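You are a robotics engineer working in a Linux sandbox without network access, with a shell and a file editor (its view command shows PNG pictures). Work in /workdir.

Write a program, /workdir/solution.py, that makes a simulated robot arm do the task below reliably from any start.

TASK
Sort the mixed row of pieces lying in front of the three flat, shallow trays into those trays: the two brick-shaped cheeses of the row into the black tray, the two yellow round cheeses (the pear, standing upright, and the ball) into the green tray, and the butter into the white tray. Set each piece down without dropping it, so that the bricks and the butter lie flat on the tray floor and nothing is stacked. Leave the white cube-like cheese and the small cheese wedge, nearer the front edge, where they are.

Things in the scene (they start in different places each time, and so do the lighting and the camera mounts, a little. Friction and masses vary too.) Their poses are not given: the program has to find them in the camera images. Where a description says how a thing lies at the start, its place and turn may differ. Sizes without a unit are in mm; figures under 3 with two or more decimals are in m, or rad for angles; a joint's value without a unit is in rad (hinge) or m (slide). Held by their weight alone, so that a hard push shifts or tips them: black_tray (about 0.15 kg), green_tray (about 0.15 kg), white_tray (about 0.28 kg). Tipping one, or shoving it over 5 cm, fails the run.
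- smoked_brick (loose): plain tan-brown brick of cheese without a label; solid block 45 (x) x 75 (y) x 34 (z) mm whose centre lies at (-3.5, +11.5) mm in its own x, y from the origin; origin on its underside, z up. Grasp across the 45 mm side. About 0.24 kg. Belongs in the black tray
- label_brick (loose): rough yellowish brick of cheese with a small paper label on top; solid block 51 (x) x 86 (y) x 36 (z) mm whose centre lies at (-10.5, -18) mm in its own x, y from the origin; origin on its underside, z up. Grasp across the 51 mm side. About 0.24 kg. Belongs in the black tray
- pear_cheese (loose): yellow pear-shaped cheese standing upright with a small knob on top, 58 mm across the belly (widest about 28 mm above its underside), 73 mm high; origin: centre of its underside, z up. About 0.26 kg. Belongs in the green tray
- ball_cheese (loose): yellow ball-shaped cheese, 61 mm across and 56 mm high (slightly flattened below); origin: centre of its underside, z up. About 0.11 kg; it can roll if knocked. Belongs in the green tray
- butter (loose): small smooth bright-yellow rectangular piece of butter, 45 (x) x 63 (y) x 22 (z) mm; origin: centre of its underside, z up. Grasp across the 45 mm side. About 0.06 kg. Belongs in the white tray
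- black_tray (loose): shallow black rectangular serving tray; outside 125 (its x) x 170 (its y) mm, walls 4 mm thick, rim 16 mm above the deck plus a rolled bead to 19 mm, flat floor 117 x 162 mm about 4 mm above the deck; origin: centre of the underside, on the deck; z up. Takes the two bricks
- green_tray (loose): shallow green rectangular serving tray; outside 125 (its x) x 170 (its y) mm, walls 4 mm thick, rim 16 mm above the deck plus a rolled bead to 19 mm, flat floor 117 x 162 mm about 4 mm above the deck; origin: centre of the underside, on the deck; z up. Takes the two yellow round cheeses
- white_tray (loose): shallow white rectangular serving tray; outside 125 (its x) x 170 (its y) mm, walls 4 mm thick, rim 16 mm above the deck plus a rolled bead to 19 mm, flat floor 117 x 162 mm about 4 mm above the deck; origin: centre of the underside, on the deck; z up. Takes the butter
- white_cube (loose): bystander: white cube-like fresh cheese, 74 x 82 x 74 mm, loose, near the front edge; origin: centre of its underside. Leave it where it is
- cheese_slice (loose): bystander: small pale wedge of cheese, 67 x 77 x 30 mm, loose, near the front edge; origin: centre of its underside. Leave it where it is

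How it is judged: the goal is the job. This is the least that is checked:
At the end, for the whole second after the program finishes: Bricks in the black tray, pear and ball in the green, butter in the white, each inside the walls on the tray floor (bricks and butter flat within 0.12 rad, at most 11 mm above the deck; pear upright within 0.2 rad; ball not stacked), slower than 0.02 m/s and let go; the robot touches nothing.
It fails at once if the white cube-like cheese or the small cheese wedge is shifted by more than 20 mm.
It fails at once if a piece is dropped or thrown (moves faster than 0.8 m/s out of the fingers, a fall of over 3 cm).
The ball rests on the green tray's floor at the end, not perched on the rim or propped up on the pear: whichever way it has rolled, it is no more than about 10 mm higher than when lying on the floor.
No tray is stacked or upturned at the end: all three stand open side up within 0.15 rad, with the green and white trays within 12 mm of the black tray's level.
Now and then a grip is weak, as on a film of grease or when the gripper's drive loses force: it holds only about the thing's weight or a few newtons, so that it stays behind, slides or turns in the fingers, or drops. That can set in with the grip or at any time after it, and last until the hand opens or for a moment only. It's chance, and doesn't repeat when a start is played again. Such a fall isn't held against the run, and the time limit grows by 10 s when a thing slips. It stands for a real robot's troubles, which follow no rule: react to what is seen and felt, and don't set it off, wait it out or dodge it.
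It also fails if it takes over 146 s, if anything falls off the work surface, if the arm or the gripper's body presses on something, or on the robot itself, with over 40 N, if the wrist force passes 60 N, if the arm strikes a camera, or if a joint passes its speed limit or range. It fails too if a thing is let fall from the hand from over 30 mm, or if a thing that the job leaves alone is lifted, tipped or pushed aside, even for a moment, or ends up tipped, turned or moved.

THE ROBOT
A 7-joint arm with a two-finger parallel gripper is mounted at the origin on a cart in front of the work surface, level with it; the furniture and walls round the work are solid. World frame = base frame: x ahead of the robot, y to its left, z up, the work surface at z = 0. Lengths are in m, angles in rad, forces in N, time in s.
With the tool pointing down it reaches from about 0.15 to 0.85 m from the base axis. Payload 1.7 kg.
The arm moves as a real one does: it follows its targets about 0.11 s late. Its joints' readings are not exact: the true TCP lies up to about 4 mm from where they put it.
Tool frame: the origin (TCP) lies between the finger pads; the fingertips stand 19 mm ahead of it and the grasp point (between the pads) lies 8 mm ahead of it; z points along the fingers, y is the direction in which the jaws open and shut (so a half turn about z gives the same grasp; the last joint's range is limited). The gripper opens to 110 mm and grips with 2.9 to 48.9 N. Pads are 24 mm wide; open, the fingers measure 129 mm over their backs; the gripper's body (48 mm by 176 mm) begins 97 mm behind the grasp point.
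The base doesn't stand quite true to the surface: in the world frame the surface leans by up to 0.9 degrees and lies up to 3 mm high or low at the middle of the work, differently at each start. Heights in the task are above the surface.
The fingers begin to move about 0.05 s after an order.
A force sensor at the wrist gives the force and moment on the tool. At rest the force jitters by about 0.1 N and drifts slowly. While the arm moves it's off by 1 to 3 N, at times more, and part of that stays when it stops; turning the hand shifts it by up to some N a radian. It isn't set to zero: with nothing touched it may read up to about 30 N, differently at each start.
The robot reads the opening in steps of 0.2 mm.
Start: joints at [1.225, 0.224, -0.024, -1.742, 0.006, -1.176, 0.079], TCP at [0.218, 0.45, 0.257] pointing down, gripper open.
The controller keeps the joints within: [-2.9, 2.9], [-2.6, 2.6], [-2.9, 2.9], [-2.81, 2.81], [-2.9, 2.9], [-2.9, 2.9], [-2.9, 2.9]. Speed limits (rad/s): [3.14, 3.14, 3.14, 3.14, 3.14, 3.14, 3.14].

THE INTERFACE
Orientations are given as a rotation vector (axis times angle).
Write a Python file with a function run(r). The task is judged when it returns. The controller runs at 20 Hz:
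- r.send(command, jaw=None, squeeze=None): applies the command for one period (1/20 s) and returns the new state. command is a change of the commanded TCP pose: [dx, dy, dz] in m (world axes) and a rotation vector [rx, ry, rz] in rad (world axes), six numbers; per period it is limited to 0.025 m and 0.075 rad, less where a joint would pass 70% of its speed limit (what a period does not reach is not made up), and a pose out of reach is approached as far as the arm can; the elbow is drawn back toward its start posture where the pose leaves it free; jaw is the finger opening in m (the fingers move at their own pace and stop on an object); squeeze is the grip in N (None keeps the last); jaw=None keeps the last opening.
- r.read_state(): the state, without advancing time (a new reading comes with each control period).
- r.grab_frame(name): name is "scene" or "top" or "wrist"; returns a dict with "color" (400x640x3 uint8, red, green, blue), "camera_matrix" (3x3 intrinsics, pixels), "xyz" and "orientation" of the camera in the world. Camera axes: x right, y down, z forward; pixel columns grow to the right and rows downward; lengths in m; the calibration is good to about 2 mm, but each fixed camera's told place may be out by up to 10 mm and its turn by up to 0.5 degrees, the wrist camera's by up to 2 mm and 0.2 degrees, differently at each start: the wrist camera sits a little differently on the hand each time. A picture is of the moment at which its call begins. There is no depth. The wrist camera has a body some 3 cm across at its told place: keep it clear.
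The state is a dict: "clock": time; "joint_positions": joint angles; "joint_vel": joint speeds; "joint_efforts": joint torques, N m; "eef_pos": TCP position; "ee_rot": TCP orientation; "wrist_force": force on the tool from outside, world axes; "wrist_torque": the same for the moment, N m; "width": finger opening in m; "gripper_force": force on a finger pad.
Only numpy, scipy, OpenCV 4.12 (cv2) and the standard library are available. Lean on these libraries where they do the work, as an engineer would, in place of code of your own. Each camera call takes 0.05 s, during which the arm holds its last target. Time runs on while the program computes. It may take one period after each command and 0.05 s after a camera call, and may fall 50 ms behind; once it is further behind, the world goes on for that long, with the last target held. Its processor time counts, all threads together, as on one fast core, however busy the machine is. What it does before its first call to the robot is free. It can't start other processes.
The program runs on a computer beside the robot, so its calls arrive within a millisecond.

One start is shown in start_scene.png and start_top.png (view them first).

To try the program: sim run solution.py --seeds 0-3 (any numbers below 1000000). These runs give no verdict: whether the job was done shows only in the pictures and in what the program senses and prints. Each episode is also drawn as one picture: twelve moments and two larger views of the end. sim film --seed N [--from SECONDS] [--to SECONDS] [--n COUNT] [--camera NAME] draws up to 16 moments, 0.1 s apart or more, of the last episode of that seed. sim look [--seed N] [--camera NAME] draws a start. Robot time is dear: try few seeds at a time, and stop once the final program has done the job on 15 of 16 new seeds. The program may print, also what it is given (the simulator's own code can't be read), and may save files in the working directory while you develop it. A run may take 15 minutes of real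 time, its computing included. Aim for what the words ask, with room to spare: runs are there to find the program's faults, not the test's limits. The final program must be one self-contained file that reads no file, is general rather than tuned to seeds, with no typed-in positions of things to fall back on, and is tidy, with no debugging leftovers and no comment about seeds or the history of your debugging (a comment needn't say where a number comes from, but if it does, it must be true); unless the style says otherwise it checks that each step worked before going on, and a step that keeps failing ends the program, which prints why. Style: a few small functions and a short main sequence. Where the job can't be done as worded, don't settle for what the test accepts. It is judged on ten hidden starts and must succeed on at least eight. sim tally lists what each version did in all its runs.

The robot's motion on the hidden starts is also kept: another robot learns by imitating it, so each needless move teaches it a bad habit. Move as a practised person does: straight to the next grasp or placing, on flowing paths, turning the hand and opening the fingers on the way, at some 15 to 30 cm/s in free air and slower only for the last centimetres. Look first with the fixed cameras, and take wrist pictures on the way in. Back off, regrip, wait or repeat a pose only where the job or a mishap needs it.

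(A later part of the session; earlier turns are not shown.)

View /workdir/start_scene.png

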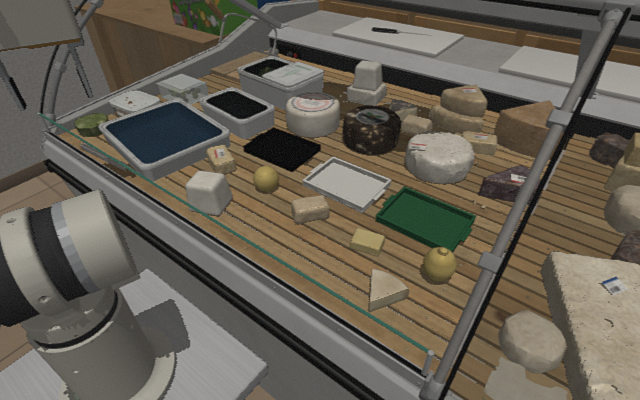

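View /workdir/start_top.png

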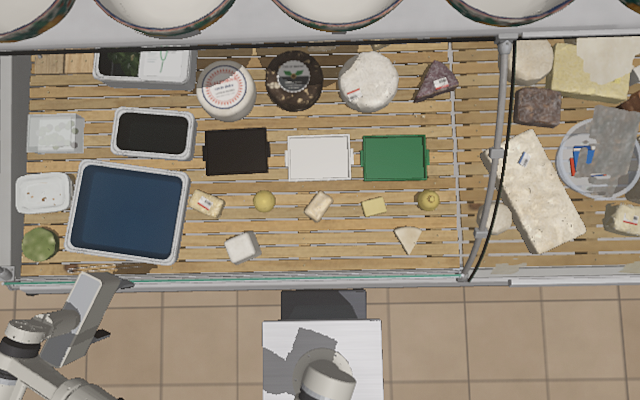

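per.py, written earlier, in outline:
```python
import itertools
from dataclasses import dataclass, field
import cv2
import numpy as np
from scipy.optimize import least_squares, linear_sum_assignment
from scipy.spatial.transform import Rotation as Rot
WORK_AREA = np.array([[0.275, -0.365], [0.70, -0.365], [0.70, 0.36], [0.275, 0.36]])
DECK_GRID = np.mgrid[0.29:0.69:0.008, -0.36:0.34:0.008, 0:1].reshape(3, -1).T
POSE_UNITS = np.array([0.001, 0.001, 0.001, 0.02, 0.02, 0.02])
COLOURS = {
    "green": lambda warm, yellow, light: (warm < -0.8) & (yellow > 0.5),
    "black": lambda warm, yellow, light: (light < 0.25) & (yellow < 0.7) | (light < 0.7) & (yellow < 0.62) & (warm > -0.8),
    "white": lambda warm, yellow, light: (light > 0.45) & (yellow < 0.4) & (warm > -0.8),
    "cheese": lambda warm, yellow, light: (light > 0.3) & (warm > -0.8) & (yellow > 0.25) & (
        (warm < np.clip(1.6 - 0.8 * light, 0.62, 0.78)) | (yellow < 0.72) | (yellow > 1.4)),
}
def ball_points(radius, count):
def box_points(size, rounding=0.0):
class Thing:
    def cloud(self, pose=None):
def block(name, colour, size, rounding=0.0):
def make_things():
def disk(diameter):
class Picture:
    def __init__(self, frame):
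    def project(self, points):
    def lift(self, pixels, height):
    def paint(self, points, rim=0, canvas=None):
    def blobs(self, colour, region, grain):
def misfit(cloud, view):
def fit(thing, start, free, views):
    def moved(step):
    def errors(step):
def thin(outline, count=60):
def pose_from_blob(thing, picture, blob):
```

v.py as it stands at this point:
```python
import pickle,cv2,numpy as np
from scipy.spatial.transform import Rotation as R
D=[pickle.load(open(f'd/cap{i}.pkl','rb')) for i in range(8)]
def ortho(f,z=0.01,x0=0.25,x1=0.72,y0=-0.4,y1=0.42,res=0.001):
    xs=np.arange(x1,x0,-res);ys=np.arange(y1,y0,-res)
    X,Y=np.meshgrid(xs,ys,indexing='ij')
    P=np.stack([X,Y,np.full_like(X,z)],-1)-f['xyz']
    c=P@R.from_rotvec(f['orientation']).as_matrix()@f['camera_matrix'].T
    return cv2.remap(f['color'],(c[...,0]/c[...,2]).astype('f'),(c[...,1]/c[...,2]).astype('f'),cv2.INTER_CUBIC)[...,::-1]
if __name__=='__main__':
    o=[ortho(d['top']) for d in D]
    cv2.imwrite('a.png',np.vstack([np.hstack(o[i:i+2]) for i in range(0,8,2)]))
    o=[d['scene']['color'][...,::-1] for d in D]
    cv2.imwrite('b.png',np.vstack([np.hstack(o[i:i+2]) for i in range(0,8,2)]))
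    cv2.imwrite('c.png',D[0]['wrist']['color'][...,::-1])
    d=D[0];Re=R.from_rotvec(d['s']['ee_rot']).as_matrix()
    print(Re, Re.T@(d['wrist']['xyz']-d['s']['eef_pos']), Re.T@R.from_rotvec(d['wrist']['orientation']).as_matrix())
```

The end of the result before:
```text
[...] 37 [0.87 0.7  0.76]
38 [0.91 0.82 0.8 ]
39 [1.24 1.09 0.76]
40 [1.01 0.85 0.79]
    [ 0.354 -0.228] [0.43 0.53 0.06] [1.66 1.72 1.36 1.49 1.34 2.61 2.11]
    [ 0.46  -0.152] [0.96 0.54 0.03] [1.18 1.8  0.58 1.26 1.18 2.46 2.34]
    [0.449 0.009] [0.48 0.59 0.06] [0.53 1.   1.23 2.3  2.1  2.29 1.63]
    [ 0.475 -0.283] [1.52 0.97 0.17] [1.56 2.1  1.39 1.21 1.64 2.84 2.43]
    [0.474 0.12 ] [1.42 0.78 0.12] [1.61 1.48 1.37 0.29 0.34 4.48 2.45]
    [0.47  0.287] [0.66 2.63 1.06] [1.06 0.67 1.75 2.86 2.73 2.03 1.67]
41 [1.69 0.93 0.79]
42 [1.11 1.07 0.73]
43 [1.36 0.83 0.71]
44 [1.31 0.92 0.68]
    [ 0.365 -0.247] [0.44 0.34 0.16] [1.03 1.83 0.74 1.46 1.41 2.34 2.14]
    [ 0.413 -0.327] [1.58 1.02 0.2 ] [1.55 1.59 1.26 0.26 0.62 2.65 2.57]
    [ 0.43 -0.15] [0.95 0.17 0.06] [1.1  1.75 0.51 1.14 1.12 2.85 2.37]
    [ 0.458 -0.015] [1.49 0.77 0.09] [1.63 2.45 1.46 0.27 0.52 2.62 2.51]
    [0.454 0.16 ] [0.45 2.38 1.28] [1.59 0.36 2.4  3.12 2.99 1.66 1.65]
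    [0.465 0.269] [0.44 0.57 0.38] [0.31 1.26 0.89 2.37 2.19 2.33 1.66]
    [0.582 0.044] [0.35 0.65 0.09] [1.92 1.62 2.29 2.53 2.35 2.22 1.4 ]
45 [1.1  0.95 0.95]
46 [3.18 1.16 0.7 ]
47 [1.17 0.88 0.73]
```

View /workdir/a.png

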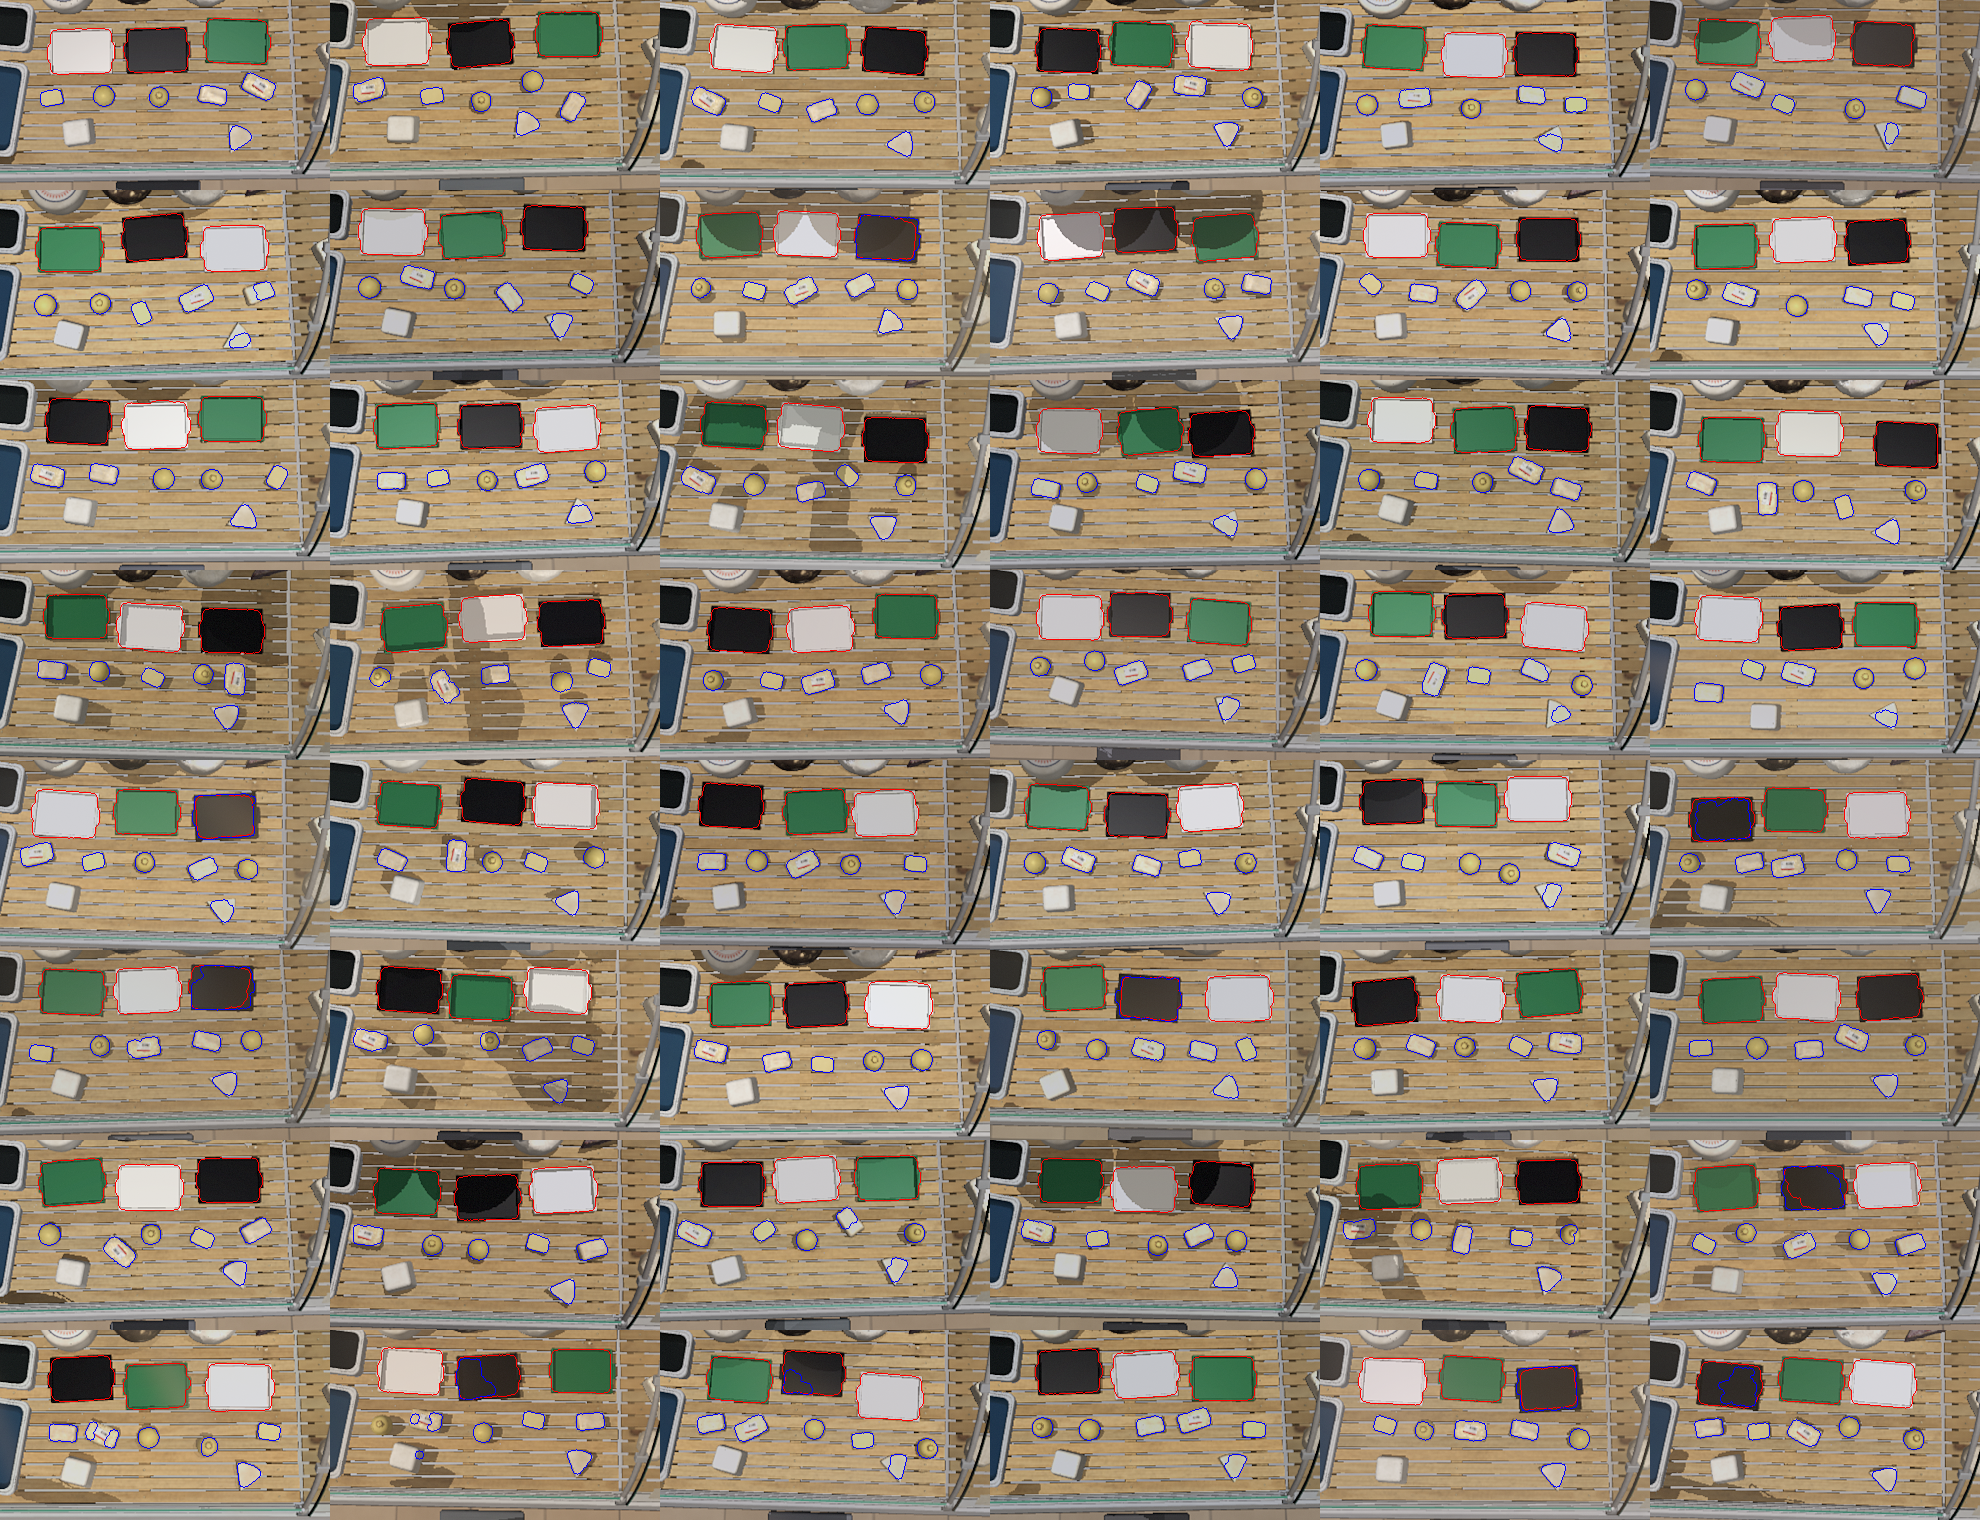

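```bash
cd /workdir; cat > t3.py <<'E'
from per import *
import pickle
tops=pickle.load(open('d/tops.pkl','rb'));rows=[]
for i in (42,43,46,24,40,19):
    f=tops[i];p=Picture(f);s=np.s_[115:265,170:470]
    rows.append(np.hstack([f['color'][s][...,::-1]]+[cv2.cvtColor(np.clip(k[s]*128,0,255).astype('u1'),cv2.COLOR_GRAY2BGR) for k in p.layers[:2]]))
cv2.imwrite('a.png',cv2.resize(np.vstack(rows),None,fx=2,fy=2,interpolation=0))
E
python3 t3.py
```

View /workdir/a.png

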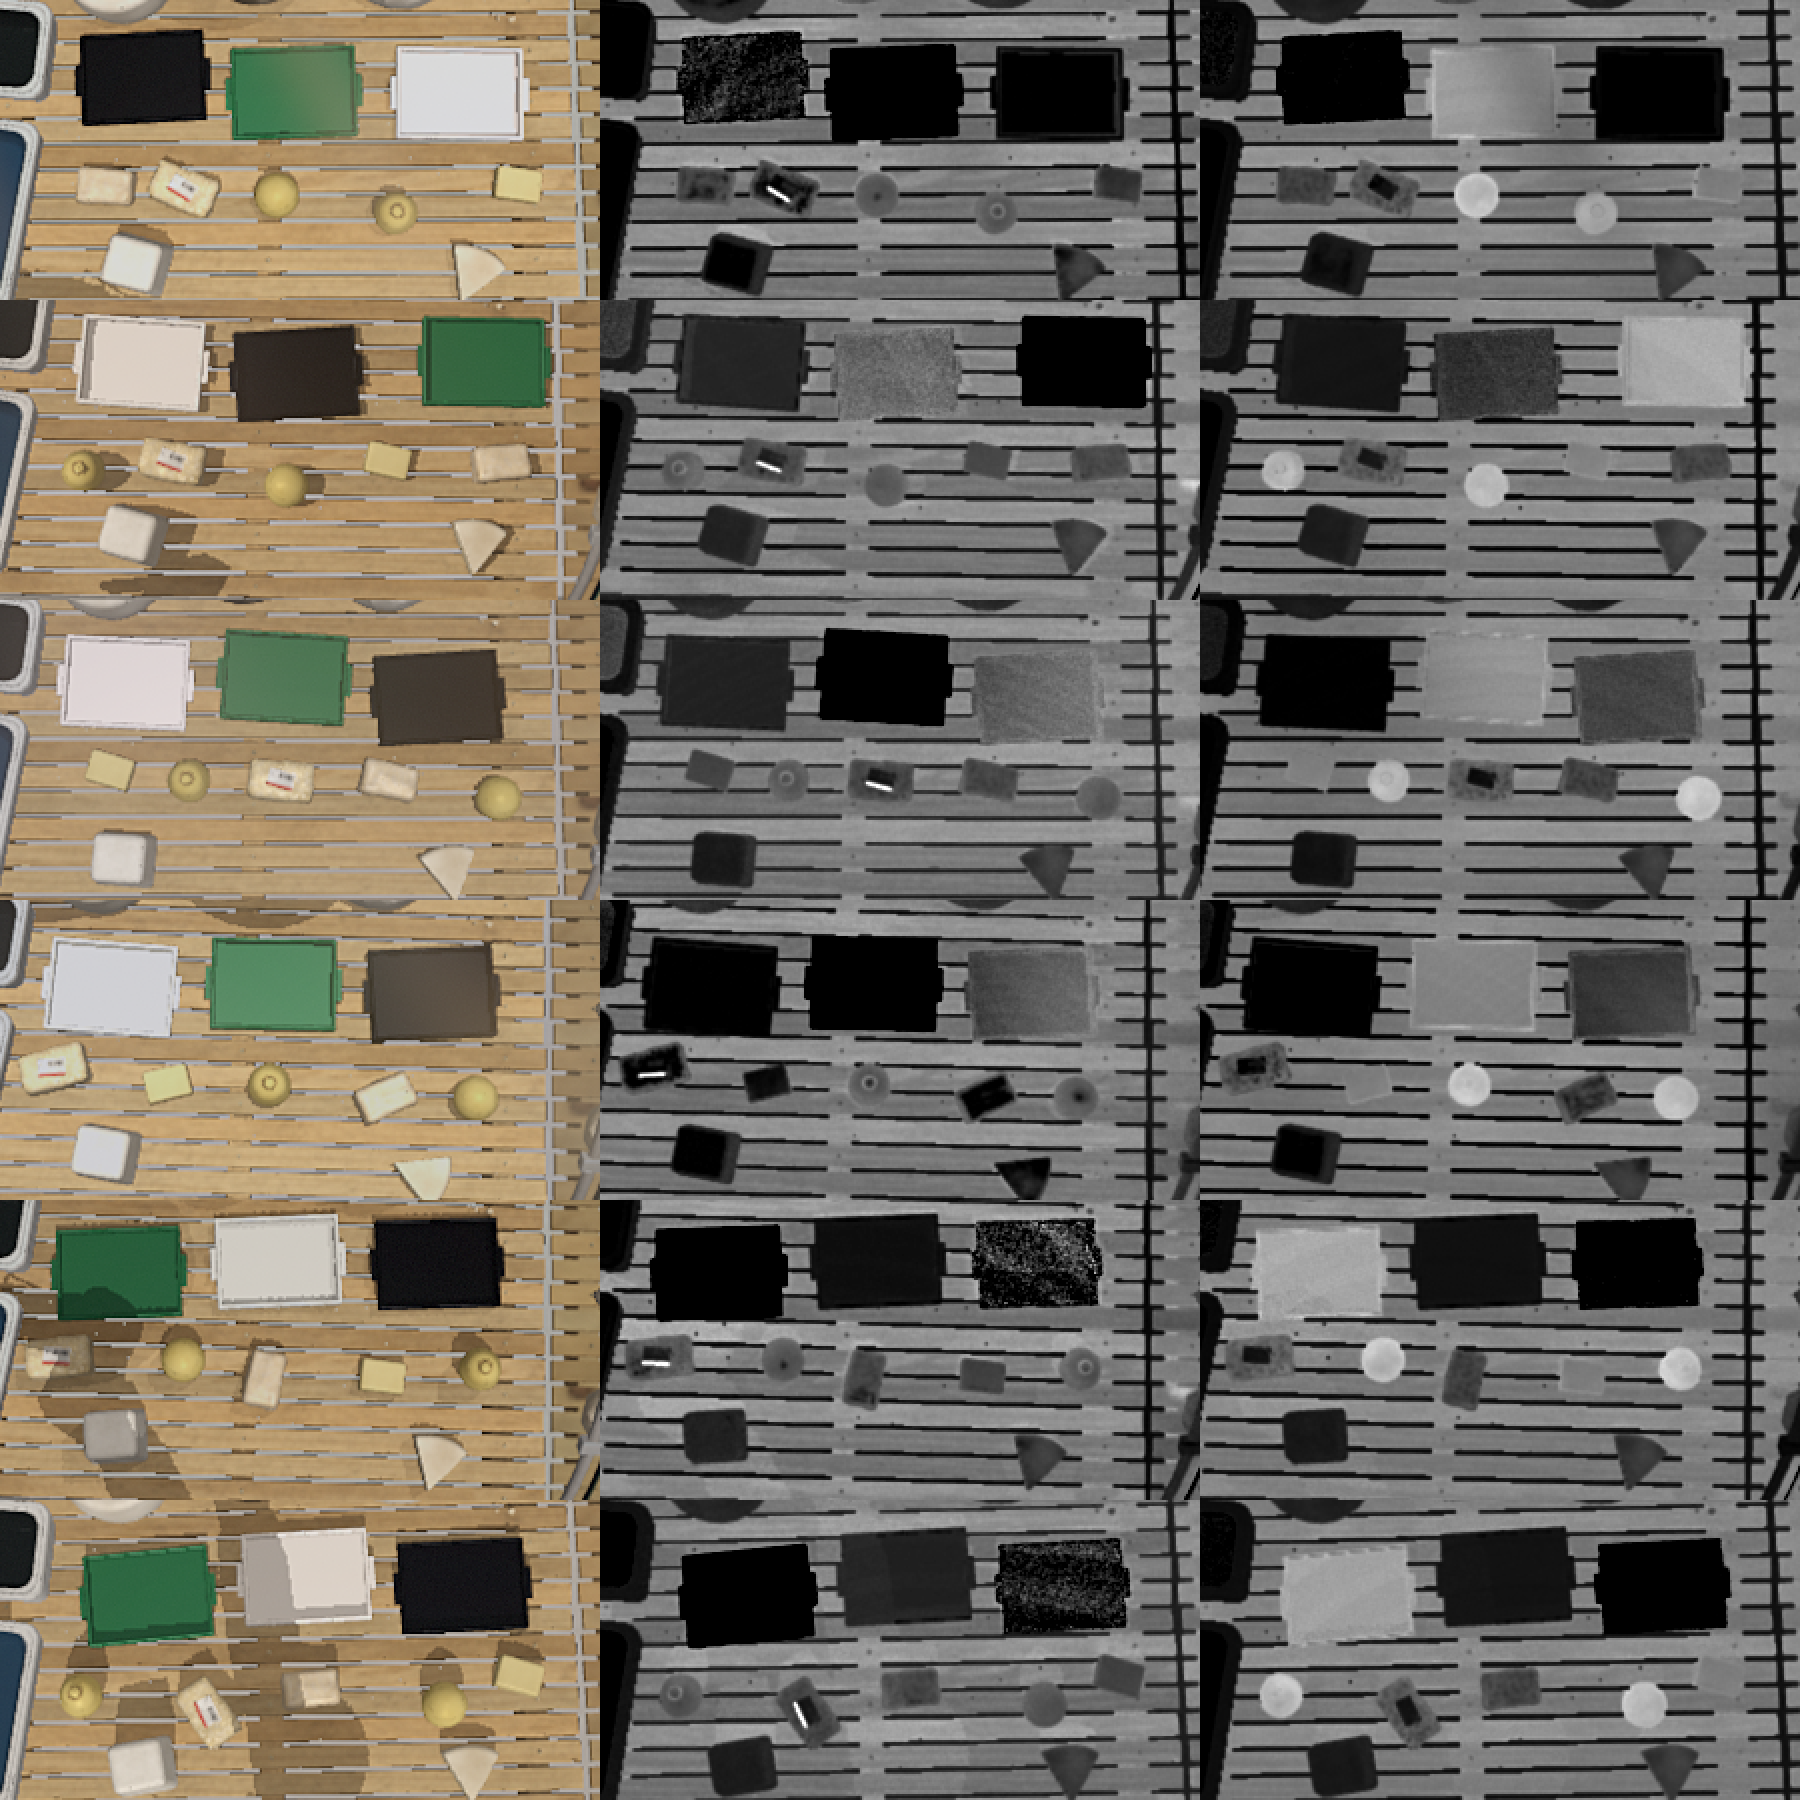

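```bash
cd /workdir; cat > v4.py <<'E'
from v import *
import itertools
def pr(f,P):
    c=(np.array(P)-f['xyz'])@R.from_rotvec(f['orientation']).as_matrix()@f['camera_matrix'].T;return c[:,:2]/c[:,2:]
post=[[.25,-.382,.02],[.3,-.382,.105],[.364,-.382,.18],[.44,-.382,.255],[.526,-.382,.318],[.62,-.382,.37],[.72,-.382,.409]]
tub=[[.32,.37,.055],[.55,.337,.055]];lip=[[.263,-.364,.08],[.263,.6,.08]]
def draw(f,extra=[],k=2):
    im=cv2.resize(f['color'][...,::-1],None,fx=k,fy=k,interpolation=cv2.INTER_CUBIC)
    for L in [post,tub,lip]+extra: cv2.polylines(im,[(pr(f,L)*k+(k-1)/2).astype('i')],False,(0,0,255))
    return im
o=[np.hstack([draw(d['top'])[60:620,300:1100],draw(d['scene'])[:800,700:][::1][120:680]]) for d in D[1:4]]
cv2.imwrite('a.png',np.vstack(o))
d=pickle.load(open('d/sw0.pkl','rb'));o=[]
for f,s in ((d['x'][0],d['fr'][5][1]),(d['x'][2],d['fr'][7][1])):
    Re=R.from_rotvec(s['ee_rot']);ex=[]
    for z,a,b in ((-.089,.024,.088),(-.165,.024,.088),(-.25,.03,.03),(-.33,.045,.045)):
        ex.append(Re.apply([[a,b,z],[a,-b,z],[-a,-b,z],[-a,b,z],[a,b,z]])+s['eef_pos'])
    o.append(draw(f,ex,3)[:950,1000:])
cv2.imwrite('b.png',np.hstack(o))
E
python3 v4.py
```

View /workdir/a.png

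View /workdir/b.png

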